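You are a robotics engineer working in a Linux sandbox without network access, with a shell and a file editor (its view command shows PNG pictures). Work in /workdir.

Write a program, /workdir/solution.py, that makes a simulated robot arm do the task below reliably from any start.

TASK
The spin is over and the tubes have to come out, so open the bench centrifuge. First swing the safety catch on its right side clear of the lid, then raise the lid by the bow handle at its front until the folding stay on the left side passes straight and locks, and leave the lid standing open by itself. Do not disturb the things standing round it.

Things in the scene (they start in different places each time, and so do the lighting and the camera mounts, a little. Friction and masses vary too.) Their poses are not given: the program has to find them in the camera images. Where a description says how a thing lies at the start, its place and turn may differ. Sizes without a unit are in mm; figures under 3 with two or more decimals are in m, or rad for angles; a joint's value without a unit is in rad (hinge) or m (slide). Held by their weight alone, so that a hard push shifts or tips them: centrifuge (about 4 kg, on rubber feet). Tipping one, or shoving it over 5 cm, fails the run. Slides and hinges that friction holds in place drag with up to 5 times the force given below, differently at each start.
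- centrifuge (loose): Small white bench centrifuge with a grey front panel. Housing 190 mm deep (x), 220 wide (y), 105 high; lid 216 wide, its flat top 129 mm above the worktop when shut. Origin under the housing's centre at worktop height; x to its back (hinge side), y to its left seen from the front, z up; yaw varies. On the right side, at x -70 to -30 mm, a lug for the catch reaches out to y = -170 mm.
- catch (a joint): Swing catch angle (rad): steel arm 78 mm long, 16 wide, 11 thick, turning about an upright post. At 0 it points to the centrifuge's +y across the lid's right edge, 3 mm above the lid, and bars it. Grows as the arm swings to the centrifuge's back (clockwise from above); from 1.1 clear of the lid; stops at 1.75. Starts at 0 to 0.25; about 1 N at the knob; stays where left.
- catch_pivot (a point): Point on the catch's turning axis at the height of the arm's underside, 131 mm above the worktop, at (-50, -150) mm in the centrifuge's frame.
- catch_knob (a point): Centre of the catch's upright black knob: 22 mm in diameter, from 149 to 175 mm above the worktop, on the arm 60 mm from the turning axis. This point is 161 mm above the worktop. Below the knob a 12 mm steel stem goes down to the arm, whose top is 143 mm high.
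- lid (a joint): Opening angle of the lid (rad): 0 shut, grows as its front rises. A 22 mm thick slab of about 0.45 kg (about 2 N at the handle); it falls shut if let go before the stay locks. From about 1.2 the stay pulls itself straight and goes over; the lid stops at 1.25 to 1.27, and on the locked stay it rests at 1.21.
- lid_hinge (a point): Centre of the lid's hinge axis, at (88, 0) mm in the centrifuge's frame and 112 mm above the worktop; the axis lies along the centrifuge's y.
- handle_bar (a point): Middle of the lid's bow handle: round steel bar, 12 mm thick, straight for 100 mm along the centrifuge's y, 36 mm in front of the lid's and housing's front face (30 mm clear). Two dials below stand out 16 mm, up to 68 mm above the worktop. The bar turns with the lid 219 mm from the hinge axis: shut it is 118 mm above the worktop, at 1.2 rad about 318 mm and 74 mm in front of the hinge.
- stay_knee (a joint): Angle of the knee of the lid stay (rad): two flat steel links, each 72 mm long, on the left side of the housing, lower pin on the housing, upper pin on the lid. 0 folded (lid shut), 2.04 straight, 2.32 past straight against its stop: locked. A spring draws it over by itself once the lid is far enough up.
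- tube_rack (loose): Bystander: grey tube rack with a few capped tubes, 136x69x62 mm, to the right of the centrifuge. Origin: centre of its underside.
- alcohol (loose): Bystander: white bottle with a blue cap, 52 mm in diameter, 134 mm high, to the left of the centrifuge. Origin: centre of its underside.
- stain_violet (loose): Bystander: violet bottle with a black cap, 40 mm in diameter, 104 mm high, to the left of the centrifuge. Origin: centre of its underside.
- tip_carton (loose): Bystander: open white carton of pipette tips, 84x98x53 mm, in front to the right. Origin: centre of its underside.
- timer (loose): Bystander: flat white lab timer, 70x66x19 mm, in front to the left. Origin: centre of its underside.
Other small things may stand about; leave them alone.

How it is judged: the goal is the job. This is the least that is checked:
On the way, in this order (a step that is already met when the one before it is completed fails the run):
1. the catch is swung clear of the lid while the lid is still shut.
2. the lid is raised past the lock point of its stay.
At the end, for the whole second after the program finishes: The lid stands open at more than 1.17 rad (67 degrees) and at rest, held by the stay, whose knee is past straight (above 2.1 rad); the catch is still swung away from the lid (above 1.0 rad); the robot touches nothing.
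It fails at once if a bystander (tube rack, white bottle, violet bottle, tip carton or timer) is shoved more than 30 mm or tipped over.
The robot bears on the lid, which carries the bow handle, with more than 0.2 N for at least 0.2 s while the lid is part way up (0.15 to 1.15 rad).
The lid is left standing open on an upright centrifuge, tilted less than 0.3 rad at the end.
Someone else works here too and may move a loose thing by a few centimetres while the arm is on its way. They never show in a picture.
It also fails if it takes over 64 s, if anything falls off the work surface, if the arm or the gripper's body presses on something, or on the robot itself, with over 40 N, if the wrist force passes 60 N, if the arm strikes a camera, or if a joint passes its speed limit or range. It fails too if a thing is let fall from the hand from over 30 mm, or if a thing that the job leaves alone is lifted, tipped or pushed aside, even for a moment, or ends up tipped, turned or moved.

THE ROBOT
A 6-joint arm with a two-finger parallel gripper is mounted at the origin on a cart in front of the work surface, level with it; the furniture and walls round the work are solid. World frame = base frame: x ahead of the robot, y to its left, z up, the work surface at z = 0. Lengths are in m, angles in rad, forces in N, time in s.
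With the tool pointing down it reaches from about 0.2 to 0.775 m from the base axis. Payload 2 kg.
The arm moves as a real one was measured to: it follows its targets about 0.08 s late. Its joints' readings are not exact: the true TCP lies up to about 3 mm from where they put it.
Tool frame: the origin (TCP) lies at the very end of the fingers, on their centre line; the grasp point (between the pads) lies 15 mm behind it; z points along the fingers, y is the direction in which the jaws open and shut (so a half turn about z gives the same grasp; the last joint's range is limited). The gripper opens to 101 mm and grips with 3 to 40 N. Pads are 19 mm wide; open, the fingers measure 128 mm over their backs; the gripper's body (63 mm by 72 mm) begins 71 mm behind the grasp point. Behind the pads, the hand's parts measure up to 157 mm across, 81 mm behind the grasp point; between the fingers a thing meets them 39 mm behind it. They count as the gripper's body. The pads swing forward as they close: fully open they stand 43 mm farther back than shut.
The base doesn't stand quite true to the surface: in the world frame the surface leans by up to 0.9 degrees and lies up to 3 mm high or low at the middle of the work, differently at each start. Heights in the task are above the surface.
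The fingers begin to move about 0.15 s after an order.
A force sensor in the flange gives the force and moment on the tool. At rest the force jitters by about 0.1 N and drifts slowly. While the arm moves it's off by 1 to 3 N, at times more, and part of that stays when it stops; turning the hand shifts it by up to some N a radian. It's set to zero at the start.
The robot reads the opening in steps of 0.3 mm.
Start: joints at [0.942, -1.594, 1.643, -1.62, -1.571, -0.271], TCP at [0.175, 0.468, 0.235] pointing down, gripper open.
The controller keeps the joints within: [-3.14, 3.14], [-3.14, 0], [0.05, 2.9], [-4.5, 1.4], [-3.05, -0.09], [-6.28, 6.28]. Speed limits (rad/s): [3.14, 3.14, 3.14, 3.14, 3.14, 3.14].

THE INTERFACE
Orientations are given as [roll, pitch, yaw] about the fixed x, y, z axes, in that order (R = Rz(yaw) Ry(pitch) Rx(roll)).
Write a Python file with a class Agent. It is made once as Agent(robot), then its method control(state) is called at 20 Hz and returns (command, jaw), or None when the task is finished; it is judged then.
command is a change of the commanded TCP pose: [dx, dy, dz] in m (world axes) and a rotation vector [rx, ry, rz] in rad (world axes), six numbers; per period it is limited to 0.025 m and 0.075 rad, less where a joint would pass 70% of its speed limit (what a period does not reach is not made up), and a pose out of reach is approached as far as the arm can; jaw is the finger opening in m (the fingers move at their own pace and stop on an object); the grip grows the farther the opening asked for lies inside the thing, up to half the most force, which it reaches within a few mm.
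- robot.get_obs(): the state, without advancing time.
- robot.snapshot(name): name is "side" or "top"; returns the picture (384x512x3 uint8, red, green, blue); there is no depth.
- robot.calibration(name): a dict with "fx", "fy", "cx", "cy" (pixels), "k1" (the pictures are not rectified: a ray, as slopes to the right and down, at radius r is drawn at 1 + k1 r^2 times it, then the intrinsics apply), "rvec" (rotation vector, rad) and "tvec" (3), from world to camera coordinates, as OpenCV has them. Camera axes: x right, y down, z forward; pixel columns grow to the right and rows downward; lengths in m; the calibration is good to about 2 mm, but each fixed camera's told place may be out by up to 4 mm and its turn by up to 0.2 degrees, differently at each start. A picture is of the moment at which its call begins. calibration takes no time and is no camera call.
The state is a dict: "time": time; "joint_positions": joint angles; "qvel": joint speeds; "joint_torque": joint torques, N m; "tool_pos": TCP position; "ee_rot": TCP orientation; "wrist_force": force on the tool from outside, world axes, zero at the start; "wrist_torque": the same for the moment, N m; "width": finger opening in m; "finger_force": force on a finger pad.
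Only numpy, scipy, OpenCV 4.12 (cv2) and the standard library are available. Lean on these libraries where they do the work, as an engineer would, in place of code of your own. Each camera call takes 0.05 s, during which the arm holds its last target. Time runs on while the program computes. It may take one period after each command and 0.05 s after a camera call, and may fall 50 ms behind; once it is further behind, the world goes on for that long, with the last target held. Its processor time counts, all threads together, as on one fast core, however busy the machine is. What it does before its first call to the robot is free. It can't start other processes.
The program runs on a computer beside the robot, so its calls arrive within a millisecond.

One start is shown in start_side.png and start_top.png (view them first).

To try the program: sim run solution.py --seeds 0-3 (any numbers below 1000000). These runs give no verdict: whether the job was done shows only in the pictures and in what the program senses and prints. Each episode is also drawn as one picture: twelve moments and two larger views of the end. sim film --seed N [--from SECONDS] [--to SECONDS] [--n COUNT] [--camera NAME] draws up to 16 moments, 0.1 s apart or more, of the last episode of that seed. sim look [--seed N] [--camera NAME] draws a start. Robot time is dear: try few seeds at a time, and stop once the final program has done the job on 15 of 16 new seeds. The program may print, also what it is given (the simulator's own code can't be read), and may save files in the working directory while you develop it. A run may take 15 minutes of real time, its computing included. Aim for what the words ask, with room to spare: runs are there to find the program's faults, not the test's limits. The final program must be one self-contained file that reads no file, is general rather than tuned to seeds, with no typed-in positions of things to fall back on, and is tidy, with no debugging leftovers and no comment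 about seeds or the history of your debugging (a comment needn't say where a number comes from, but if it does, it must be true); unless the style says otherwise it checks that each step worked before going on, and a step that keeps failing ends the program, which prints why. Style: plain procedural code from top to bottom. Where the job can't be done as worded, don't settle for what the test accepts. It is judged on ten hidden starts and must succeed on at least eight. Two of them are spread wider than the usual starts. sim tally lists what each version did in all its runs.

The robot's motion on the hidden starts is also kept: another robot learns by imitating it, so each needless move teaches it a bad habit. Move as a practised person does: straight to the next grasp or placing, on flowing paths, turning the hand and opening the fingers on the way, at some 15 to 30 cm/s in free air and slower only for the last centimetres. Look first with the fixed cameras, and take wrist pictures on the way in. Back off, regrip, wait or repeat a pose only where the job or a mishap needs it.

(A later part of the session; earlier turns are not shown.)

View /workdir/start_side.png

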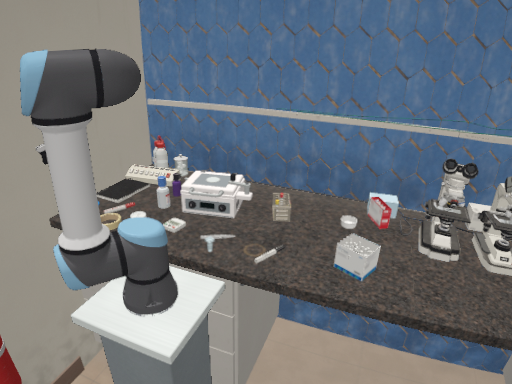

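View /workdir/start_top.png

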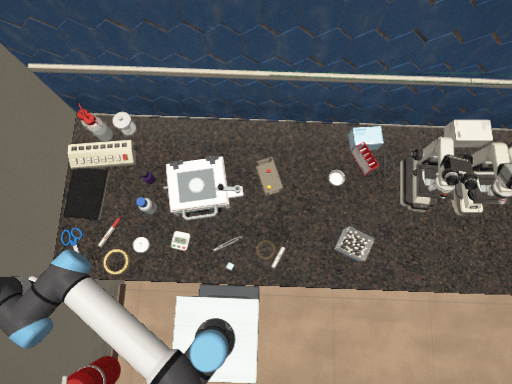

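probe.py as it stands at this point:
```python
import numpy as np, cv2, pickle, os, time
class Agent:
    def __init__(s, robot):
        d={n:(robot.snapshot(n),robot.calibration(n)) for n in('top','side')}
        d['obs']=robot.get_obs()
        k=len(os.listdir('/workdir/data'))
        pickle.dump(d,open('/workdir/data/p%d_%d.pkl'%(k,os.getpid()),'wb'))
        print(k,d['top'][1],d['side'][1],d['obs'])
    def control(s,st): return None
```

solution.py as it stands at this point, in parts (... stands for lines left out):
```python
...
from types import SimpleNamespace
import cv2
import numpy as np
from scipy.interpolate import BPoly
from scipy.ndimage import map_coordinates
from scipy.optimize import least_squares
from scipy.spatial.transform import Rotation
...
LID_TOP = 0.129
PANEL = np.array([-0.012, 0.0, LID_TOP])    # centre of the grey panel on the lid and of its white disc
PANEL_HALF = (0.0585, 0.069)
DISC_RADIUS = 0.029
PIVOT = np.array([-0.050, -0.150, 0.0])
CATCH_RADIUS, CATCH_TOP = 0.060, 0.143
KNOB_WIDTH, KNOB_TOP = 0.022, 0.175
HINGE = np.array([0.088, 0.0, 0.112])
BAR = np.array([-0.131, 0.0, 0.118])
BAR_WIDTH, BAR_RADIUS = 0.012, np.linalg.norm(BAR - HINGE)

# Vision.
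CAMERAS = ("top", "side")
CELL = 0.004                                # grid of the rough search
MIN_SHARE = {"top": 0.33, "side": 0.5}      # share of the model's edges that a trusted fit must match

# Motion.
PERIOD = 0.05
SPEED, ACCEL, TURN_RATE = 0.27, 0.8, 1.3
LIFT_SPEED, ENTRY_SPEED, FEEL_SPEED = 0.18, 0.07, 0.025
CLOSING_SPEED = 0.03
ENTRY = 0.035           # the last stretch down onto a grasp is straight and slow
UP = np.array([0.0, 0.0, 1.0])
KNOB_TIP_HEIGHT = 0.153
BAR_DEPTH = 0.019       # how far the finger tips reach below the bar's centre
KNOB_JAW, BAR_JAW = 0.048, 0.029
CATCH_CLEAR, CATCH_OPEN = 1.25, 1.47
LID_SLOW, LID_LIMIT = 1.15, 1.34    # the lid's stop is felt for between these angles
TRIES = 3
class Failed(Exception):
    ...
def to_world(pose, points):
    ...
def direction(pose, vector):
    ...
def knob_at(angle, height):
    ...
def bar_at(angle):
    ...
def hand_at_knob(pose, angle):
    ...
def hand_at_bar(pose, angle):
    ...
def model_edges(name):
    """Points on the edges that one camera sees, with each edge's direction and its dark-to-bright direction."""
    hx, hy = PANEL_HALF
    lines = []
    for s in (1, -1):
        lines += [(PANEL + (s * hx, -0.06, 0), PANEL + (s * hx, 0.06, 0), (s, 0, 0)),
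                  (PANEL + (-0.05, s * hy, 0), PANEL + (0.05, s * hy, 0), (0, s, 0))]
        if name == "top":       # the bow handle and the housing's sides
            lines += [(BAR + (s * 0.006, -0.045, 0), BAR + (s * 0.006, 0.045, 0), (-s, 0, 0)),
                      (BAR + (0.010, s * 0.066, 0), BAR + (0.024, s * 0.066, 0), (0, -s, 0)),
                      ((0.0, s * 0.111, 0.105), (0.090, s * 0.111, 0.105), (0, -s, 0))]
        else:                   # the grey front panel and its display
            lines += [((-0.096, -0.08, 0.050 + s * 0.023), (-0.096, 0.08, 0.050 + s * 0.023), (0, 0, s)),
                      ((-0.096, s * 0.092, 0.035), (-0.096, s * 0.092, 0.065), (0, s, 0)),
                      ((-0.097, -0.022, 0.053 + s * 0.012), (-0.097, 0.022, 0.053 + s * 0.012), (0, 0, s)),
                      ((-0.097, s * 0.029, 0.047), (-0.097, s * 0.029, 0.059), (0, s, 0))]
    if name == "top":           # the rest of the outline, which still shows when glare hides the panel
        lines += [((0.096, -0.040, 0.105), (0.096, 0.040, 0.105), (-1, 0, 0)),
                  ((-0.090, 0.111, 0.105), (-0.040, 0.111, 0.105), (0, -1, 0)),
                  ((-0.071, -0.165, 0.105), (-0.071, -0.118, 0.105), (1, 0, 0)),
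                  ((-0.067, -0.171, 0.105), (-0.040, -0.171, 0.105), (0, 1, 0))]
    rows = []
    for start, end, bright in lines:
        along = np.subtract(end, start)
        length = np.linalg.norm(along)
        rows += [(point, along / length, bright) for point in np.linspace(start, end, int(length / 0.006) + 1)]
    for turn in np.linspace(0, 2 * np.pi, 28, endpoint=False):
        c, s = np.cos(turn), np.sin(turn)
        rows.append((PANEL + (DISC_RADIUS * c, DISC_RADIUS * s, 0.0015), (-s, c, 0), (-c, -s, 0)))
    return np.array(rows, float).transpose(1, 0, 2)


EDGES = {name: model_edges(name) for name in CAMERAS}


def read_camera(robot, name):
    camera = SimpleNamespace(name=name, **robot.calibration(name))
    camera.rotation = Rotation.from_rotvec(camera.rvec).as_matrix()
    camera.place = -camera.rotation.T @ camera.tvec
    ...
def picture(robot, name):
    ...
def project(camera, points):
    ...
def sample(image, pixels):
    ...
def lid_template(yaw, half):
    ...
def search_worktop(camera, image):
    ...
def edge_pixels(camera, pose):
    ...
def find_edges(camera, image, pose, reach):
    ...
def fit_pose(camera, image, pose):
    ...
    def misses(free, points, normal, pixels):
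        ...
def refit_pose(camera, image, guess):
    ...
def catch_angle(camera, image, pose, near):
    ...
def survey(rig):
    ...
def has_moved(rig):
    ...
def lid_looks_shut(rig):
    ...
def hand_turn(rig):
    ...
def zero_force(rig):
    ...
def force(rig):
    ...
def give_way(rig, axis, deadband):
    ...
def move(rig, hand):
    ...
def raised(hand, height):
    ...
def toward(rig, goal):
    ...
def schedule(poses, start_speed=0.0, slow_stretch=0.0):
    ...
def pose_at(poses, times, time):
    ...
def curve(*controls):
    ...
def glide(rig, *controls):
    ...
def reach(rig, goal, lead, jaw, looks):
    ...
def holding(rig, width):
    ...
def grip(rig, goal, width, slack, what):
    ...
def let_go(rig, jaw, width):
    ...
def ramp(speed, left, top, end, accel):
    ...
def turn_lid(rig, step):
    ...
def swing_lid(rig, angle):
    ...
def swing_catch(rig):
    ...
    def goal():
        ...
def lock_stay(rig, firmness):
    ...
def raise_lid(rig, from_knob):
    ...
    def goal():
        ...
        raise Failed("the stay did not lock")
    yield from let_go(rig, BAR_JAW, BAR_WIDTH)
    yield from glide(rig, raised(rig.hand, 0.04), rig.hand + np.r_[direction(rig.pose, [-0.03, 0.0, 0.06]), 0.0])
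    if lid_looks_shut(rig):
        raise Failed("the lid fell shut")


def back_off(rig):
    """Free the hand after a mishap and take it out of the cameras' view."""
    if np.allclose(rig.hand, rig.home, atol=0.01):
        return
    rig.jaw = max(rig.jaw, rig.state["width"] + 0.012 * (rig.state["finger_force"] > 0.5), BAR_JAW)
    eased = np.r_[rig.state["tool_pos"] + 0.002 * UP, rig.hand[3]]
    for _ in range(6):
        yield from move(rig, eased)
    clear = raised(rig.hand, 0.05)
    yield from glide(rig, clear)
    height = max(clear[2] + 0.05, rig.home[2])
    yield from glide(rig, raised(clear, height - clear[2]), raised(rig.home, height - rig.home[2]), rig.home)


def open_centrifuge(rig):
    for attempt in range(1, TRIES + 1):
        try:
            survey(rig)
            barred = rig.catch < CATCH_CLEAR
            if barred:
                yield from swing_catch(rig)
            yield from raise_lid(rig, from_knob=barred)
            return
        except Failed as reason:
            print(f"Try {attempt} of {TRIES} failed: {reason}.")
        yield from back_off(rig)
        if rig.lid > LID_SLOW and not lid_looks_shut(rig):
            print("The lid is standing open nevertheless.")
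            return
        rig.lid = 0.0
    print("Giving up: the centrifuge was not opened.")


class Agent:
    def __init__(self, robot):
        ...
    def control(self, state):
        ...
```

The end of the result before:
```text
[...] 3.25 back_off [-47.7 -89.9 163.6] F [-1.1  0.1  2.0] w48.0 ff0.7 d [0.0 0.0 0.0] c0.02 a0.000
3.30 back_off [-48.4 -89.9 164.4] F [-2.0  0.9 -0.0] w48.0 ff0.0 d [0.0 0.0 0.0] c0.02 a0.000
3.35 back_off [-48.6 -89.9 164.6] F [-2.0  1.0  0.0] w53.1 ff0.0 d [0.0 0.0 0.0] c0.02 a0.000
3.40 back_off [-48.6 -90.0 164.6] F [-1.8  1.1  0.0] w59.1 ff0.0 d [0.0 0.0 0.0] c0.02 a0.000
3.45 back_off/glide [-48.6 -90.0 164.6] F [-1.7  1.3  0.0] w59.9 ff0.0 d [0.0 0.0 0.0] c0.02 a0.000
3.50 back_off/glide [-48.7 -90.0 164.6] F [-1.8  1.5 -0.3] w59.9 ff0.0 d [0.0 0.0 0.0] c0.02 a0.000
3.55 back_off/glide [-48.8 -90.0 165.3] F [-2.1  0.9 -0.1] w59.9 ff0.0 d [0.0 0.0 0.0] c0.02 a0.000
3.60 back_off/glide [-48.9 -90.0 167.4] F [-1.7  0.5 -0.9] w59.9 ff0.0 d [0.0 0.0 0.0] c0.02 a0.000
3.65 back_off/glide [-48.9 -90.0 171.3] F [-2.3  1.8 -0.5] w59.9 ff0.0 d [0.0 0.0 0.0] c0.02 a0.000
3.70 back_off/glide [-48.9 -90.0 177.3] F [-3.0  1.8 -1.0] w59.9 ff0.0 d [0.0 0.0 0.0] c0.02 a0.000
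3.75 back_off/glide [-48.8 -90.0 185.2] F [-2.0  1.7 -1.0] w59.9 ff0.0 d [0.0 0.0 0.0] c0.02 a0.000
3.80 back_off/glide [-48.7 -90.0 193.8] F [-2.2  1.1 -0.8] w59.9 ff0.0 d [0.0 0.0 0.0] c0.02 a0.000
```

```bash
cd /workdir; python3 - <<'E'
s=open('solution.py').read()
s=s.replace('''    if name == "top":           # the rest''','''    if name == "top":           # the rest''')
s=s.replace('''CAMERAS = ("top", "side")
''','').replace("for name in CAMERAS}",'for name in ("top", "side")}')
s=s.replace('''def back_off(rig):
    """Free the hand after a mishap and take it out of the cameras' view."""
    if np.allclose(rig.hand, rig.home, atol=0.01):
        return
    rig.jaw = max(rig.jaw, rig.state["width"] + 0.012 * (rig.state["finger_force"] > 0.5), BAR_JAW)
''','''def back_off(rig):
    """Free the hand after a mishap and take it out of the cameras' view."""
    if np.allclose(rig.hand, rig.home, atol=0.01):
        return
    if rig.jaw < BAR_JAW or rig.state["finger_force"] > 0.5:
        rig.jaw = max(BAR_JAW, rig.state["width"] + 0.012)
''')
s=s.replace('''    rig.jaw = max(BAR_JAW, rig.state["width"] + 0.012)''','''    rig.jaw = max(BAR_JAW, rig.state["width"] + 0.012)''')
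s=s.replace('''def open_centrifuge(rig):
''','''def open_centrifuge(rig):
    """The whole job, as a generator of (command, jaw), one for each control period."""
''')
open('solution.py','w').write(s)
w=open('wrap.txt').read().replace("CAMERAS","('top','side')");open('wrap.txt','w').write(w)
E
cat solution.py; awk 'length>120' solution.py
```

```text
"""Open the bench centrifuge: swing the catch clear by its knob, then raise the lid onto its stay."""
from types import SimpleNamespace

import cv2
import numpy as np
from scipy.interpolate import BPoly
from scipy.ndimage import map_coordinates
from scipy.optimize import least_squares
from scipy.spatial.transform import Rotation

cv2.setNumThreads(1)

# The centrifuge in its own frame (m, rad). A pose, of it or of the hand, is [x, y, z, yaw] in the world.
LID_TOP = 0.129
PANEL = np.array([-0.012, 0.0, LID_TOP])    # centre of the grey panel on the lid and of its white disc
PANEL_HALF = (0.0585, 0.069)
DISC_RADIUS = 0.029
PIVOT = np.array([-0.050, -0.150, 0.0])
CATCH_RADIUS, CATCH_TOP = 0.060, 0.143
KNOB_WIDTH, KNOB_TOP = 0.022, 0.175
HINGE = np.array([0.088, 0.0, 0.112])
BAR = np.array([-0.131, 0.0, 0.118])
BAR_WIDTH, BAR_RADIUS = 0.012, np.linalg.norm(BAR - HINGE)

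# Vision.
CELL = 0.004                                # grid of the rough search
MIN_SHARE = {"top": 0.33, "side": 0.5}      # share of the model's edges that a trusted fit must match

# Motion.
PERIOD = 0.05
SPEED, ACCEL, TURN_RATE = 0.27, 0.8, 1.3
LIFT_SPEED, ENTRY_SPEED, FEEL_SPEED = 0.18, 0.07, 0.025
CLOSING_SPEED = 0.03
ENTRY = 0.035           # the last stretch down onto a grasp is straight and slow
UP = np.array([0.0, 0.0, 1.0])
KNOB_TIP_HEIGHT = 0.153
BAR_DEPTH = 0.019       # how far the finger tips reach below the bar's centre
KNOB_JAW, BAR_JAW = 0.048, 0.029
CATCH_CLEAR, CATCH_OPEN = 1.25, 1.47
LID_SLOW, LID_LIMIT = 1.15, 1.34    # the lid's stop is felt for between these angles
TRIES = 3


class Failed(Exception):
    """A step did not work."""


# ---------------------------------------------------------------- geometry

def to_world(pose, points):
    c, s = np.cos(pose[3]), np.sin(pose[3])
    return np.asarray(points) @ np.array([[c, s, 0], [-s, c, 0], [0, 0, 1]]) + pose[:3]


def direction(pose, vector):
    return to_world(pose, vector) - pose[:3]


def knob_at(angle, height):
    return PIVOT + [CATCH_RADIUS * np.sin(angle), CATCH_RADIUS * np.cos(angle), height]


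def bar_at(angle):
    return HINGE + Rotation.from_rotvec([0, angle, 0]).apply(BAR - HINGE)


def hand_at_knob(pose, angle):
    """Hand pointing down on the knob, its jaws along the catch's arm."""
    return np.r_[to_world(pose, knob_at(angle, KNOB_TIP_HEIGHT)), pose[3] - angle]


def hand_at_bar(pose, angle):
    """Hand pointing down on the bar, its jaws across it; the bar rolls toward the tips as the lid rises."""
    depth = BAR_DEPTH - angle * BAR_WIDTH / 2
    return np.r_[to_world(pose, bar_at(angle) - depth * UP), pose[3] - np.pi / 2]


# ---------------------------------------------------------------- vision

def model_edges(name):
    """Points on the edges that one camera sees, with each edge's direction and its dark-to-bright direction."""
    hx, hy = PANEL_HALF
    lines = []
    for s in (1, -1):
        lines += [(PANEL + (s * hx, -0.06, 0), PANEL + (s * hx, 0.06, 0), (s, 0, 0)),
                  (PANEL + (-0.05, s * hy, 0), PANEL + (0.05, s * hy, 0), (0, s, 0))]
        if name == "top":       # the bow handle and the housing's sides
            lines += [(BAR + (s * 0.006, -0.045, 0), BAR + (s * 0.006, 0.045, 0), (-s, 0, 0)),
                      (BAR + (0.010, s * 0.066, 0), BAR + (0.024, s * 0.066, 0), (0, -s, 0)),
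                      ((0.0, s * 0.111, 0.105), (0.090, s * 0.111, 0.105), (0, -s, 0))]
        else:                   # the grey front panel and its display
            lines += [((-0.096, -0.08, 0.050 + s * 0.023), (-0.096, 0.08, 0.050 + s * 0.023), (0, 0, s)),
                      ((-0.096, s * 0.092, 0.035), (-0.096, s * 0.092, 0.065), (0, s, 0)),
                      ((-0.097, -0.022, 0.053 + s * 0.012), (-0.097, 0.022, 0.053 + s * 0.012), (0, 0, s)),
                      ((-0.097, s * 0.029, 0.047), (-0.097, s * 0.029, 0.059), (0, s, 0))]
    if name == "top":           # the rest of the outline, which still shows when glare hides the panel
        lines += [((0.096, -0.040, 0.105), (0.096, 0.040, 0.105), (-1, 0, 0)),
                  ((-0.090, 0.111, 0.105), (-0.040, 0.111, 0.105), (0, -1, 0)),
                  ((-0.071, -0.165, 0.105), (-0.071, -0.118, 0.105), (1, 0, 0)),
                  ((-0.067, -0.171, 0.105), (-0.040, -0.171, 0.105), (0, 1, 0))]
    rows = []
    for start, end, bright in lines:
        along = np.subtract(end, start)
        length = np.linalg.norm(along)
        rows += [(point, along / length, bright) for point in np.linspace(start, end, int(length / 0.006) + 1)]
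    for turn in np.linspace(0, 2 * np.pi, 28, endpoint=False):
        c, s = np.cos(turn), np.sin(turn)
        rows.append((PANEL + (DISC_RADIUS * c, DISC_RADIUS * s, 0.0015), (-s, c, 0), (-c, -s, 0)))
    return np.array(rows, float).transpose(1, 0, 2)


EDGES = {name: model_edges(name) for name in ("top", "side")}


def read_camera(robot, name):
    camera = SimpleNamespace(name=name, **robot.calibration(name))
    camera.rotation = Rotation.from_rotvec(camera.rvec).as_matrix()
    camera.place = -camera.rotation.T @ camera.tvec
    return camera


def picture(robot, name):
    return cv2.GaussianBlur(robot.snapshot(name).astype(np.float32).mean(2), (0, 0), 0.5)


def project(camera, points):
    seen = points @ camera.rotation.T + camera.tvec
    slope = seen[..., :2] / seen[..., 2:]
    slope = slope * (1 + camera.k1 * (slope ** 2).sum(-1, keepdims=True))
    return slope * [camera.fx, camera.fy] + [camera.cx, camera.cy]


def sample(image, pixels):
    return map_coordinates(image, [pixels[..., 1], pixels[..., 0]], order=1, mode="nearest")


def lid_template(yaw, half):
    """The centrifuge from above, in cells on the lid's plane (rows along x, columns along y)."""
    grid = np.arange(-half, half + 1) * CELL
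    gx, gy = np.meshgrid(grid, grid, indexing="ij")
    x, y = np.cos(yaw) * gx + np.sin(yaw) * gy, np.cos(yaw) * gy - np.sin(yaw) * gx
    drawn = np.zeros(x.shape, np.float32)
    drawn[(abs(x) < 0.095) & (abs(y) < 0.110)] = 1
    drawn[(abs(x + 0.050) < 0.020) & (abs(y + 0.140) < 0.030)] = 1
    drawn[(abs(x - BAR[0]) < 0.006) & (abs(y) < 0.060)] = 1
    drawn[(abs(x - PANEL[0]) < PANEL_HALF[0]) & (abs(y) < PANEL_HALF[1])] = 0.55
    drawn[np.hypot(x - PANEL[0], y) < DISC_RADIUS] = 1
    return cv2.GaussianBlur(drawn, (0, 0), 0.8)


def search_worktop(camera, image):
    """The centrifuge's rough pose anywhere within the arm's reach, by correlation on the lid's plane."""
    half = 40
    xs, ys = np.arange(0.05, 0.95, CELL), np.arange(-0.65, 0.65, CELL)
    gx, gy = np.meshgrid(xs, ys, indexing="ij")
    pixels = project(camera, np.stack([gx, gy, np.full_like(gx, LID_TOP)], -1))
    plan = cv2.remap(image, pixels.astype(np.float32), None, cv2.INTER_LINEAR)
    best, pose = -np.inf, None
    for yaw in np.arange(-1.2, 1.21, 0.1):
        scores = cv2.matchTemplate(plan, lid_template(yaw, half), cv2.TM_CCOEFF_NORMED)
        _, score, _, (column, row) = cv2.minMaxLoc(scores)
        if score > best:
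            best, pose = score, np.array([xs[row + half], ys[column + half], 0.0, yaw])
    return pose


def edge_pixels(camera, pose):
    """Where the model's edge points lie in the picture, and their normals toward the bright side."""
    points, along, across = EDGES[camera.name]
    pixels = project(camera, to_world(pose, points))
    tangent = project(camera, to_world(pose, points + 0.001 * along)) - pixels
    bright = project(camera, to_world(pose, points + 0.001 * across)) - pixels
    normal = tangent[:, ::-1] * [1, -1] / np.linalg.norm(tangent, axis=1, keepdims=True)
    return pixels, normal * np.sign((normal * bright).sum(1, keepdims=True))


def find_edges(camera, image, pose, reach):
    """For each model edge point, the strongest step of the right sign within reach pixels."""
    pixels, normal = edge_pixels(camera, pose)
    offsets = np.arange(-reach, reach + 0.01, 0.125)
    line = pixels[:, None] + offsets[:, None] * normal[:, None]
    step = sample(image, line + 0.7 * normal[:, None]) - sample(image, line - 0.7 * normal[:, None])
    peak = step.argmax(1)
    good = (step.max(1) > 8) & (peak > 0) & (peak < len(offsets) - 1)
    return EDGES[camera.name][0][good], normal[good], line[np.arange(len(peak)), peak][good]


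def fit_pose(camera, image, pose):
    """Refine x, y and yaw on the picture's edges; returns the pose and the share of edges matched."""
    def misses(free, points, normal, pixels):
        trial = np.insert(free, 2, pose[2])
        return ((project(camera, to_world(trial, points)) - pixels) * normal).sum(1)

    free = pose[[0, 1, 3]]
    for reach in (3.0, 2.0, 1.5):
        found = find_edges(camera, image, np.insert(free, 2, pose[2]), reach)
        if len(found[0]) < 20:
            return pose, 0.0
        free = least_squares(misses, free, args=found, loss="soft_l1", f_scale=0.3, x_scale="jac", max_nfev=8).x
    return np.insert(free, 2, pose[2]), (abs(misses(free, *found)) < 0.7).sum() / EDGES[camera.name].shape[1]


def refit_pose(camera, image, guess):
    """Slide and turn the model round the guess to where its edges show best, and refine the pose there."""
    grid = np.arange(-0.075, 0.076, 0.005, dtype=np.float32)
    shifts = np.stack(np.meshgrid(grid, grid), -1).reshape(-1, 2)
    best, start = -np.inf, guess
    for turn in np.arange(-3, 4) * 0.08:
        pose = guess + [0, 0, 0, turn]
        pixels, normal = (part[::2].astype(np.float32) for part in edge_pixels(camera, pose))
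        slide = [(edge_pixels(camera, pose + 0.01 * axis)[0][::2] - pixels) / 0.01 for axis in np.eye(4)[:2]]
        spots = pixels + np.tensordot(shifts, np.float32(slide), 1)
        bright, dark = (cv2.remap(image, spots + side * normal, None, cv2.INTER_LINEAR) for side in (1, -1))
        scores = np.clip(bright - dark, -30, 30).mean(1)
        if scores.max() > best:
            best, start = scores.max(), pose + np.r_[shifts[scores.argmax()], 0, 0]
    return fit_pose(camera, image, start)


def catch_angle(camera, image, pose, near):
    """The angle, round near, at which the knob shows darkest and the steel arm brightest."""
    angles = near + np.arange(-0.5, 0.5, 0.01)
    ring = [(0.007 * np.cos(a), 0.007 * np.sin(a), dz) for a in np.arange(8) * np.pi / 4 for dz in (0, -0.012)]
    knob = np.array([knob_at(angle, KNOB_TOP - 0.004) for angle in angles])[:, None] + ring
    arm = np.array([np.linspace(PIVOT + CATCH_TOP * UP, knob_at(angle, CATCH_TOP), 11)[4:7] for angle in angles])
    knob, arm = (sample(image, project(camera, to_world(pose, points))).mean(1) for points in (knob, arm))
    return max(0.0, angles[(knob - 0.3 * arm).argmin()])


def survey(rig):
    """Find the centrifuge and its catch with both cameras."""
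    top_image, side_image = picture(rig.robot, "top"), picture(rig.robot, "side")
    top_pose, share = fit_pose(rig.top, top_image, search_worktop(rig.top, top_image))
    if share < MIN_SHARE["top"]:
        raise Failed("the top camera does not show the shut centrifuge")
    rig.catch = catch_angle(rig.top, top_image, top_pose, rig.catch)
    side_pose, share = refit_pose(rig.side, side_image, top_pose)
    rig.side_pose = side_pose if share >= MIN_SHARE["side"] else top_pose

    # The point nearest to both lines of sight, drawn toward the known height of the worktop.
    weights, pulls = np.outer(UP, UP), np.zeros(3)
    for camera, pose in ((rig.top, top_pose), (rig.side, rig.side_pose)):
        ray = to_world(pose, PANEL) - camera.place
        across = np.eye(3) - np.outer(ray, ray) / (ray @ ray)
        weights, pulls = weights + across, pulls + across @ pose[:3]
    rig.pose = np.r_[np.linalg.solve(weights, pulls), top_pose[3]]


def has_moved(rig):
    """Take a side picture and follow the centrifuge if someone has moved it since the last one."""
    pose, share = refit_pose(rig.side, picture(rig.robot, "side"), rig.side_pose)
    change = pose - rig.side_pose
    if share < MIN_SHARE["side"] or (np.linalg.norm(change[:2]) < 0.004 and abs(change[3]) < 0.04):
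        return False
    rig.pose, rig.side_pose = rig.pose + change, pose
    return True


def lid_looks_shut(rig):
    """Whether the side camera sees the edges of the lid's panel where they lie when it is shut."""
    points, _, _ = find_edges(rig.side, picture(rig.robot, "side"), rig.side_pose, 1.0)
    return (points[:, 2] >= LID_TOP).sum() > 0.6 * (EDGES["side"][0][:, 2] >= LID_TOP).sum()


# ---------------------------------------------------------------- force

def hand_turn(rig):
    return np.exp(1j * (rig.state["ee_rot"][2] - rig.home[3]))


def zero_force(rig):
    """Zero the force with the hand still and free, and estimate the part of the offset that turns with the hand."""
    rig.zero, rig.zero_turn = np.array(rig.state["wrist_force"]), hand_turn(rig)
    swept = rig.zero_turn - 1
    rig.turning_offset = complex(*rig.zero[:2]) * np.conj(swept) / (abs(swept) ** 2 + 0.05)


def force(rig):
    turned = rig.turning_offset * (hand_turn(rig) - rig.zero_turn)
    return rig.state["wrist_force"] - rig.zero - [turned.real, turned.imag, 0.0]


def give_way(rig, axis, deadband):
    """Shift the centrifuge's believed place along an axis so as to ease the force along it."""
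    push = force(rig) @ axis
    shift = np.clip(0.00006 * (push - np.clip(push, -deadband, deadband)), -0.0012, 0.0012)
    rig.pose[:3] += shift * axis


# ---------------------------------------------------------------- motion

def move(rig, hand):
    """One control period toward a hand pose."""
    change = hand - rig.hand
    change = change / max(1.0, np.linalg.norm(change[:3]) / 0.024, abs(change[3]) / 0.073)
    rig.hand = rig.hand + change
    yield np.r_[change[:3], 0.0, 0.0, change[3]], rig.jaw


def raised(hand, height):
    return hand + [0, 0, height, 0]


def toward(rig, goal):
    """A level lead for reach(), straight at the goal."""
    return 0.45 * (goal - rig.hand) * [1, 1, 0, 1]


def schedule(poses, start_speed=0.0, slow_stretch=0.0):
    """Times along a path, within the limits of speed, acceleration and turning; also the distances left."""
    steps = np.diff(poses, axis=0)
    lengths = np.maximum(np.linalg.norm(steps[:, :3], axis=1), abs(steps[:, 3]) * SPEED / TURN_RATE) + 1e-9
    left = lengths.sum() - np.r_[0, np.cumsum(lengths)]
    bend = np.linalg.norm(np.diff(steps[:, :3] / lengths[:, None], axis=0), axis=1) / lengths[1:]
    limits = np.r_[start_speed, np.minimum(SPEED, np.sqrt(ACCEL / (bend + 1e-6))), 0.0]
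    limits[left < slow_stretch] = np.minimum(limits[left < slow_stretch], ENTRY_SPEED)
    speeds = np.sqrt((limits ** 2 + 2 * ACCEL * abs(left[:, None] - left)).min(1))
    return np.r_[0, np.cumsum(2 * lengths / (speeds[1:] + speeds[:-1]))], left


def pose_at(poses, times, time):
    return np.array([np.interp(time, times, column) for column in poses.T])


def curve(*controls):
    return BPoly(np.array(controls)[:, None], [0, 1])(np.linspace(0, 1, 120))


def glide(rig, *controls):
    """Follow the Bezier curve from the hand's pose through the given control poses."""
    poses = curve(rig.hand, *controls)
    times, _ = schedule(poses)
    for time in np.arange(PERIOD, times[-1] + PERIOD, PERIOD):
        yield from move(rig, pose_at(poses, times, time))


def reach(rig, goal, lead, jaw, looks):
    """Set off along lead and arc down onto goal(), following the centrifuge if it is moved meanwhile.

    A side picture is taken at each of the distances from the goal in looks.
    """
    looks, speed, origin, free_z = list(looks), 0.0, rig.hand, rig.state["wrist_force"][2]
    while True:
        entry = raised(goal(), ENTRY)
        arch = max(rig.hand[2] - entry[2], min(0.09, 0.35 * np.linalg.norm((entry - rig.hand)[:2])))
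        poses = np.vstack([curve(rig.hand, rig.hand + lead, raised(entry, arch), entry),
                           np.linspace(entry, goal(), 20)[1:]])
        times, left = schedule(poses, speed, ENTRY)
        time, moved = 0.0, False
        while not moved:
            if time >= times[-1]:
                return
            time += PERIOD
            if np.linalg.norm((rig.hand - origin)[:3]) > 0.04:
                rig.jaw = jaw
            yield from move(rig, pose_at(poses, times, time))
            distance = np.interp(time, times, left)
            if distance < ENTRY and rig.state["wrist_force"][2] - free_z > 7.0:
                raise Failed("the fingers met something on the way down")
            if looks and distance < looks[0]:
                looks.pop(0)
                moved = has_moved(rig)
                time += PERIOD
        velocity = (rig.hand - pose_at(poses, times, time - 2 * PERIOD)) / PERIOD * [1, 1, 0, 1]
        lead, speed = 0.15 * velocity, np.linalg.norm(velocity[:3])


def holding(rig, width):
    return abs(rig.state["width"] - width) < 0.003 and rig.state["finger_force"] > 3.0


def grip(rig, goal, width, slack, what):
    """Close on a thing of known width, gently over the last slack, centring the hand on it by feel."""
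    across = np.array([np.sin(rig.hand[3]), -np.cos(rig.hand[3]), 0.0])
    closed = width - 0.003
    rig.jaw = width + slack
    for period in range(60):
        if period <= 3:     # the hand settles while the fingers have yet to start
            zero_force(rig)
        give_way(rig, across, 0.7)
        give_way(rig, UP, 2.0)
        push = abs(force(rig) @ across)
        if push < 5.0:
            rig.jaw = max(closed, rig.jaw - CLOSING_SPEED * PERIOD)
        yield from move(rig, goal())
        if rig.jaw == closed and holding(rig, width) and push < 3.0:
            return
        if rig.state["width"] < closed + 0.0005 and rig.state["finger_force"] < 1.0:
            break
    raise Failed(f"the fingers did not close on the {what} (opening {rig.state['width'] * 1000:.0f} mm)")


def let_go(rig, jaw, width):
    """Open the fingers and wait until they are off the thing."""
    rig.jaw = jaw
    for _ in range(20):
        yield from move(rig, rig.hand)
        if rig.state["width"] > width + 0.003:
            return
    raise Failed("the fingers did not open")


def ramp(speed, left, top, end, accel):
    """The next period's speed: rising toward top, and braking in time to be at end when nothing is left."""
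    return min(top, speed + accel * PERIOD, np.sqrt(end ** 2 + 2 * accel * max(left, 0.0)))


def turn_lid(rig, step):
    """One period along the bar's arc; returns the force with which the lid resists opening."""
    rig.lid += step / BAR_RADIUS
    give_way(rig, direction(rig.pose, bar_at(rig.lid) - HINGE) / BAR_RADIUS, 2.5)
    give_way(rig, direction(rig.pose, [0.0, 1.0, 0.0]), 2.0)
    yield from move(rig, hand_at_bar(rig.pose, rig.lid))
    if not holding(rig, BAR_WIDTH):
        raise Failed("the handle slipped out of the fingers")
    return -force(rig) @ direction(rig.pose, bar_at(rig.lid + np.pi / 2) - HINGE) / BAR_RADIUS


def swing_lid(rig, angle):
    """Carry the lid to an angle, arriving slowly."""
    sense, speed = np.sign(angle - rig.lid), 0.0
    while sense * (angle - rig.lid) > 0:
        speed = ramp(speed, abs(angle - rig.lid) * BAR_RADIUS - speed * PERIOD, LIFT_SPEED, FEEL_SPEED, 0.5)
        load = yield from turn_lid(rig, sense * speed * PERIOD)
        if abs(load) > 15.0:
            raise Failed("the lid is blocked")


# ---------------------------------------------------------------- the job

def swing_catch(rig):
    """Take the knob and carry it round the post, turning the hand with it."""
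    def goal():
        return hand_at_knob(rig.pose, rig.catch)

    yield from reach(rig, goal, toward(rig, goal()), KNOB_JAW, (0.22, 0.06))
    yield from grip(rig, goal, KNOB_WIDTH, 0.015, "knob")
    rate = 0.0
    while rig.catch < CATCH_OPEN:
        rate = ramp(rate, CATCH_OPEN - rig.catch, TURN_RATE, 0.2, 4.5)
        rig.catch = min(CATCH_OPEN, rig.catch + rate * PERIOD)
        give_way(rig, direction(rig.pose, [np.sin(rig.catch), np.cos(rig.catch), 0.0]), 1.2)
        yield from move(rig, goal())
        if not holding(rig, KNOB_WIDTH):
            raise Failed("the knob slipped out of the fingers")
    yield from let_go(rig, KNOB_JAW, KNOB_WIDTH)


def lock_stay(rig, firmness):
    """Ease the lid up to its stop and back down; returns whether the stay takes its weight."""
    loads = []
    while rig.lid < LID_LIMIT:
        loads.append((yield from turn_lid(rig, FEEL_SPEED * PERIOD)))
        if len(loads) > 5 and loads[-1] > np.median(loads) + firmness:
            break
    while rig.lid > LID_SLOW - 0.03:
        load = yield from turn_lid(rig, -FEEL_SPEED * PERIOD)
        if load < np.median(loads) - 3.5:
            return True
    return False


def raise_lid(rig, from_knob):
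    """Take the handle, raise the lid onto its stay, let go and see that it stands."""
    def goal():
        return hand_at_bar(rig.pose, 0.0)

    # Setting off across the jaws lets the knob pass out from between the fingers.
    lead = np.r_[direction(rig.pose, [0.0, 0.075, 0.035]), 0.0] if from_knob else toward(rig, goal())
    yield from reach(rig, goal, lead, BAR_JAW, (0.07,))
    yield from grip(rig, goal, BAR_WIDTH, 0.009, "handle")
    yield from swing_lid(rig, LID_SLOW)
    for firmness in (2.5, 4.0, 5.5):
        if (yield from lock_stay(rig, firmness)):
            break
    else:
        yield from swing_lid(rig, 0.0)
        raise Failed("the stay did not lock")
    yield from let_go(rig, BAR_JAW, BAR_WIDTH)
    yield from glide(rig, raised(rig.hand, 0.04), rig.hand + np.r_[direction(rig.pose, [-0.03, 0.0, 0.06]), 0.0])
    if lid_looks_shut(rig):
        raise Failed("the lid fell shut")


def back_off(rig):
    """Free the hand after a mishap and take it out of the cameras' view."""
    if np.allclose(rig.hand, rig.home, atol=0.01):
        return
    if rig.jaw < BAR_JAW or rig.state["finger_force"] > 0.5:
        rig.jaw = max(BAR_JAW, rig.state["width"] + 0.012)
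    eased = np.r_[rig.state["tool_pos"] + 0.002 * UP, rig.hand[3]]
    for _ in range(6):
        yield from move(rig, eased)
    clear = raised(rig.hand, 0.05)
    yield from glide(rig, clear)
    height = max(clear[2] + 0.05, rig.home[2])
    yield from glide(rig, raised(clear, height - clear[2]), raised(rig.home, height - rig.home[2]), rig.home)


def open_centrifuge(rig):
    """The whole job, as a generator of (command, jaw), one for each control period."""
    for attempt in range(1, TRIES + 1):
        try:
            survey(rig)
            barred = rig.catch < CATCH_CLEAR
            if barred:
                yield from swing_catch(rig)
            yield from raise_lid(rig, from_knob=barred)
            return
        except Failed as reason:
            print(f"Try {attempt} of {TRIES} failed: {reason}.")
        yield from back_off(rig)
        if rig.lid > LID_SLOW and not lid_looks_shut(rig):
            print("The lid is standing open nevertheless.")
            return
        rig.lid = 0.0
    print("Giving up: the centrifuge was not opened.")


class Agent:
    def __init__(self, robot):
        state = robot.get_obs()
        hand = np.r_[state["tool_pos"], state["ee_rot"][2]]
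        self.rig = SimpleNamespace(
            robot=robot, state=state, top=read_camera(robot, "top"), side=read_camera(robot, "side"),
            home=hand, hand=hand, jaw=state["width"],               # what has been commanded
            pose=None, side_pose=None, catch=0.0, lid=0.0,          # what is believed of the centrifuge
            zero=np.zeros(3), zero_turn=1.0, turning_offset=0.0)    # the force sensor's offset
        self.steps = open_centrifuge(self.rig)

    def control(self, state):
        self.rig.state = state
        return next(self.steps, None)
```

```bash
cd /workdir; cat > mont.py <<'E'
import sys,glob,cv2,numpy as np,os
T=[]
for s in range(int(sys.argv[1]),int(sys.argv[2])+1):
    f=max(glob.glob('pics/film_*_%d.png'%s),key=os.path.getmtime)
    o=cv2.resize(cv2.imread(f)[790:990,760:1000],None,fx=2,fy=2,interpolation=cv2.INTER_CUBIC);o=cv2.convertScaleAbs(o,alpha=1.4);cv2.putText(o,str(s),(5,20),0,.7,(0,255,255),2);T.append(o)
cv2.imwrite('a.png',np.vstack([np.hstack(T[i:i+4]) for i in range(0,len(T),4)]))
E
sim run solution.py --seeds 100-107 | grep -v drawn; python3 mont.py 100 107
```

View /workdir/a.png

```text
seed 100: ran (13.4 s)
  peaks (forces smoothed over 0.04 s; joint_speed as a share of its limit): {'wrist_N': 14.01, 'joint_speed': 0.37}
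seed 101: ran (13.75 s)
  peaks (forces smoothed over 0.04 s; joint_speed as a share of its limit): {'wrist_N': 11.6, 'joint_speed': 0.42}
seed 102: ran (13.7 s)
  peaks (forces smoothed over 0.04 s; joint_speed as a share of its limit): {'wrist_N': 8.81, 'joint_speed': 0.41}
seed 103: ran (14.1 s)
  peaks (forces smoothed over 0.04 s; joint_speed as a share of its limit): {'wrist_N': 13.78, 'joint_speed': 0.42}
seed 104: ran (13.45 s)
  peaks (forces smoothed over 0.04 s; joint_speed as a share of its limit): {'wrist_N': 8.09, 'joint_speed': 0.4}
seed 105: ran (13.55 s)
  peaks (forces smoothed over 0.04 s; joint_speed as a share of its limit): {'wrist_N': 15.01, 'joint_speed': 0.4}
seed 106: ran (13.7 s)
  peaks (forces smoothed over 0.04 s; joint_speed as a share of its limit): {'wrist_N': 6.12, 'joint_speed': 0.42}
seed 107: ran (13.65 s)
  peaks (forces smoothed over 0.04 s; joint_speed as a share of its limit): {'wrist_N': 8.56, 'joint_speed': 0.41}
8 run
```

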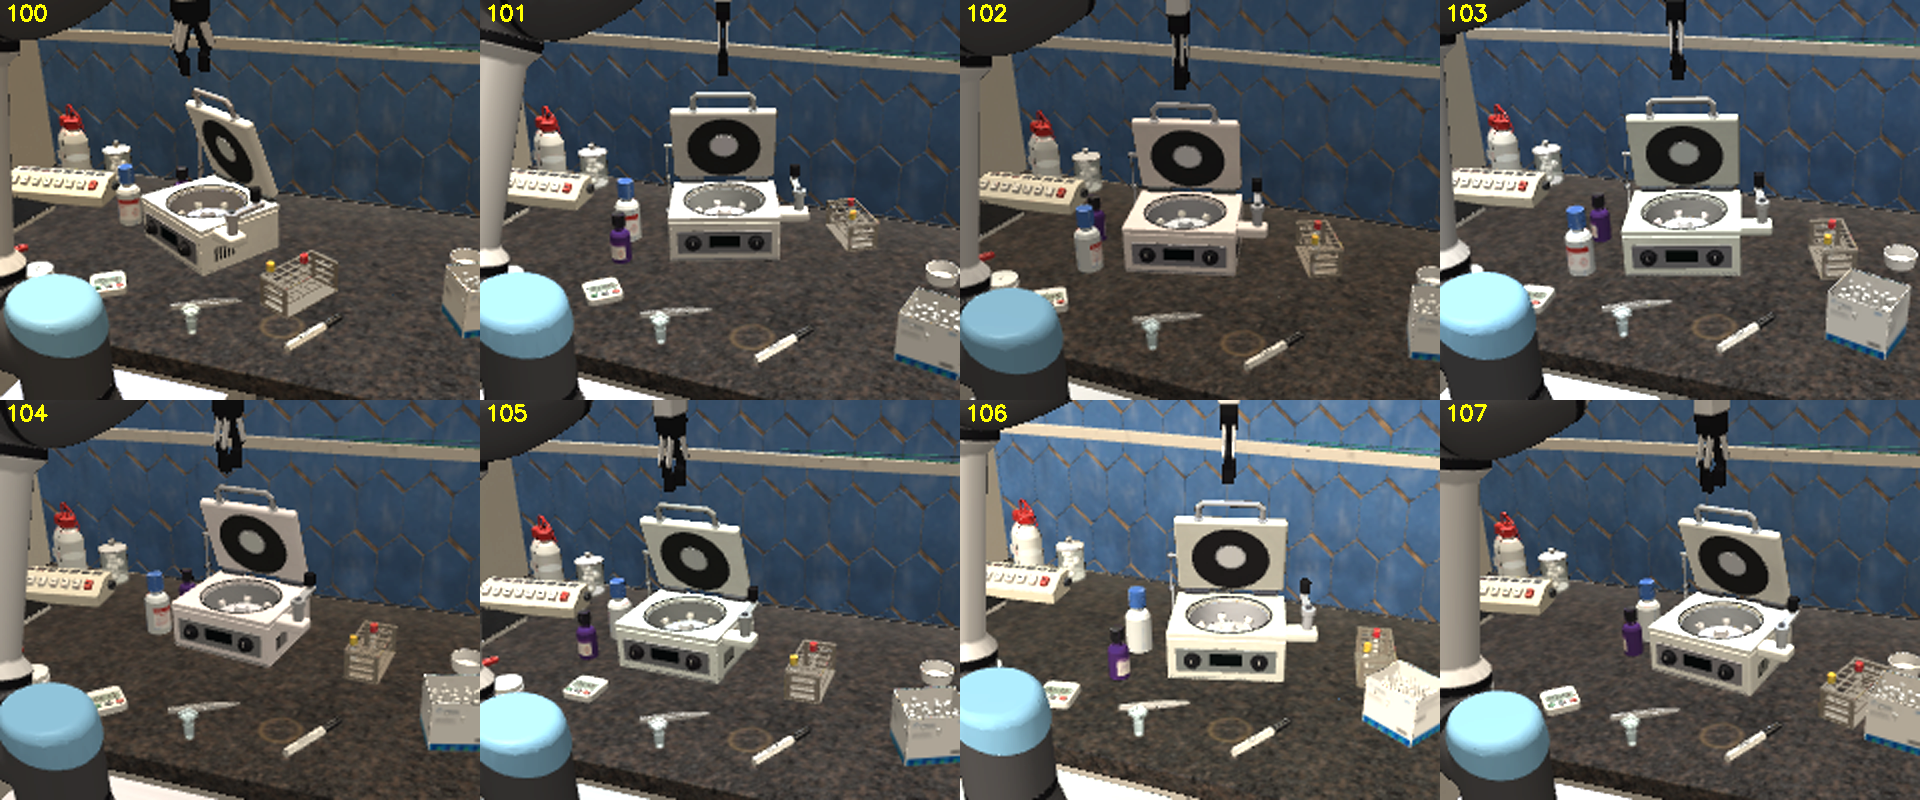

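```bash
cd /workdir; sim run solution.py --seeds 108-115 | grep -v drawn; python3 mont.py 108 115; sim tally
```

View /workdir/a.png

```text
seed 108: ran (13.45 s)
  peaks (forces smoothed over 0.04 s; joint_speed as a share of its limit): {'wrist_N': 7.56, 'joint_speed': 0.4}
seed 109: ran (13.9 s)
  peaks (forces smoothed over 0.04 s; joint_speed as a share of its limit): {'wrist_N': 11.4, 'joint_speed': 0.41}
seed 110: ran (13.3 s)
  peaks (forces smoothed over 0.04 s; joint_speed as a share of its limit): {'wrist_N': 8.63, 'joint_speed': 0.41}
seed 111: ran (13.7 s)
  peaks (forces smoothed over 0.04 s; joint_speed as a share of its limit): {'wrist_N': 16.11, 'joint_speed': 0.42}
seed 112: ran (13.55 s)
  peaks (forces smoothed over 0.04 s; joint_speed as a share of its limit): {'wrist_N': 14.33, 'joint_speed': 0.39}
seed 113: ran (14.45 s)
  peaks (forces smoothed over 0.04 s; joint_speed as a share of its limit): {'wrist_N': 14.07, 'joint_speed': 0.41}
seed 114: ran (14.15 s)
  peaks (forces smoothed over 0.04 s; joint_speed as a share of its limit): {'wrist_N': 15.1, 'joint_speed': 0.41}
seed 115: ran (13.6 s)
  peaks (forces smoothed over 0.04 s; joint_speed as a share of its limit): {'wrist_N': 11.37, 'joint_speed': 0.41}
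8 run
version 1, probe.py: 4 runs, on seeds 0-3; peak wrist force 0 N, highest fall 0 mm, largest shift of a thing to be left alone 0 mm
version 2, dev.py: 1 runs, on seeds 0; peak wrist force 39 N, highest fall 0 mm, largest shift of a thing to be left alone 0 mm
version 3, dev.py: 4 runs, on seeds 1-4; peak wrist force 15 N, highest fall 0 mm, largest shift of a thing to be left alone 0 mm
version 4, dev.py: 6 runs, on seeds 5-10; peak wrist force 16 N, highest fall 0 mm, largest shift of a thing to be left alone 0 mm
version 5, fa.py: 1 runs, on seeds 9; peak wrist force 17 N, highest fall 0 mm, largest shift of a thing to be left alone 0 mm
version 6, fb.py: 1 runs, on seeds 11; peak wrist force 33 N, highest fall 0 mm, largest shift of a thing to be left alone 0 mm
version 7, solution.py as it stands: 16 runs, on seeds 100-115; peak wrist force 16 N, highest fall 0 mm, largest shift of a thing to be left alone 0 mm
```

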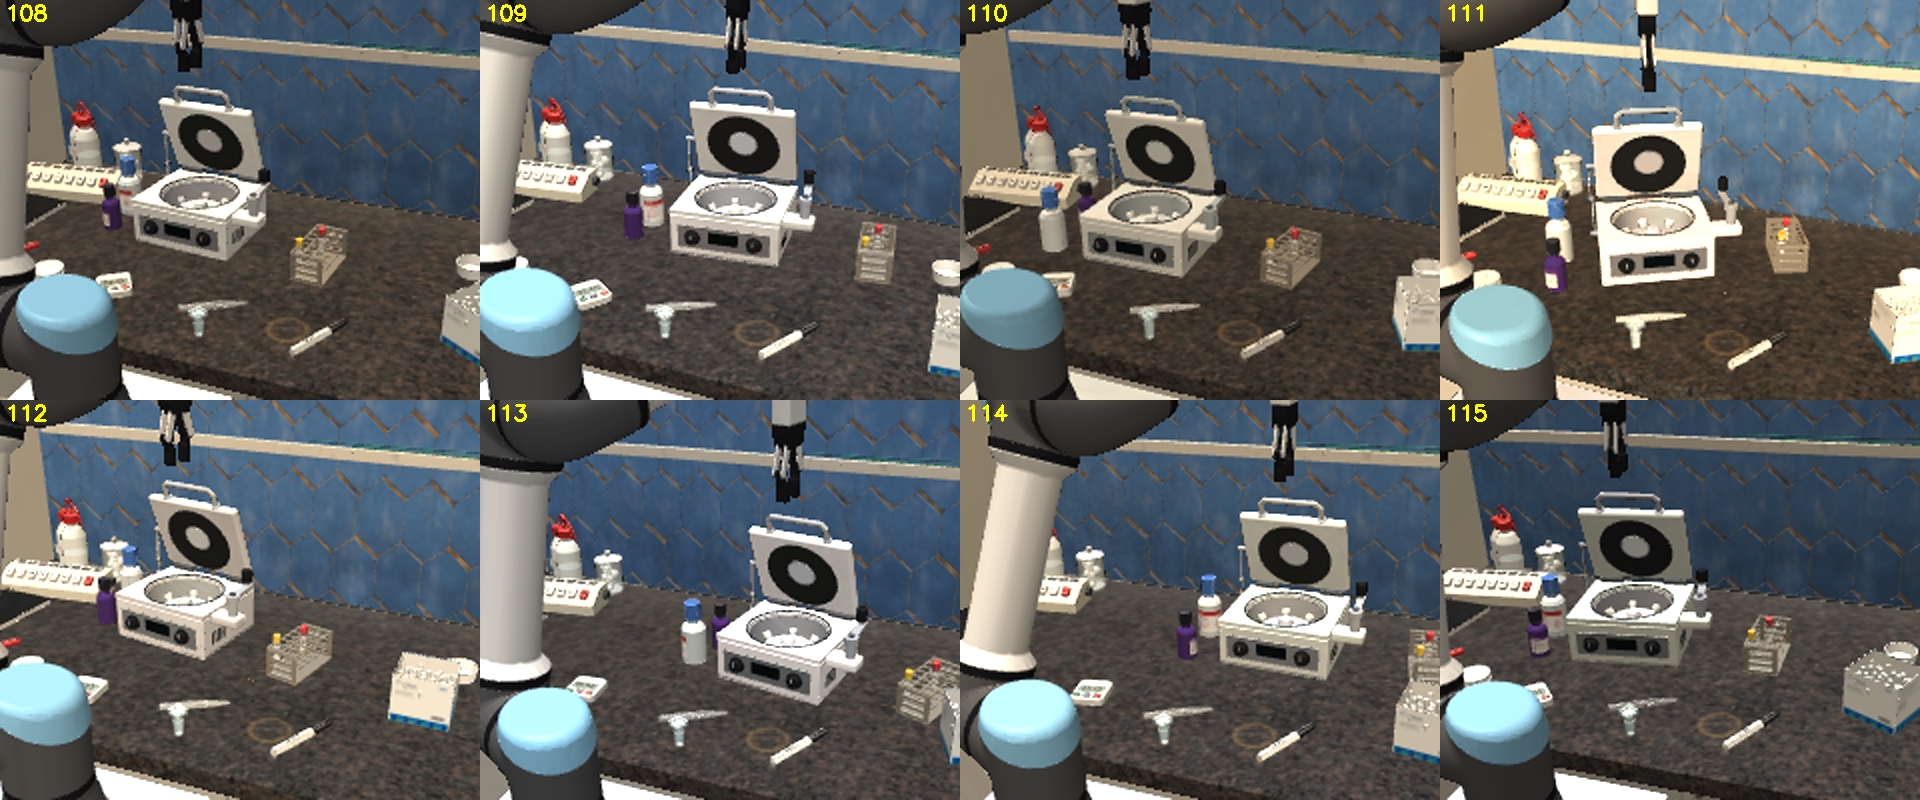

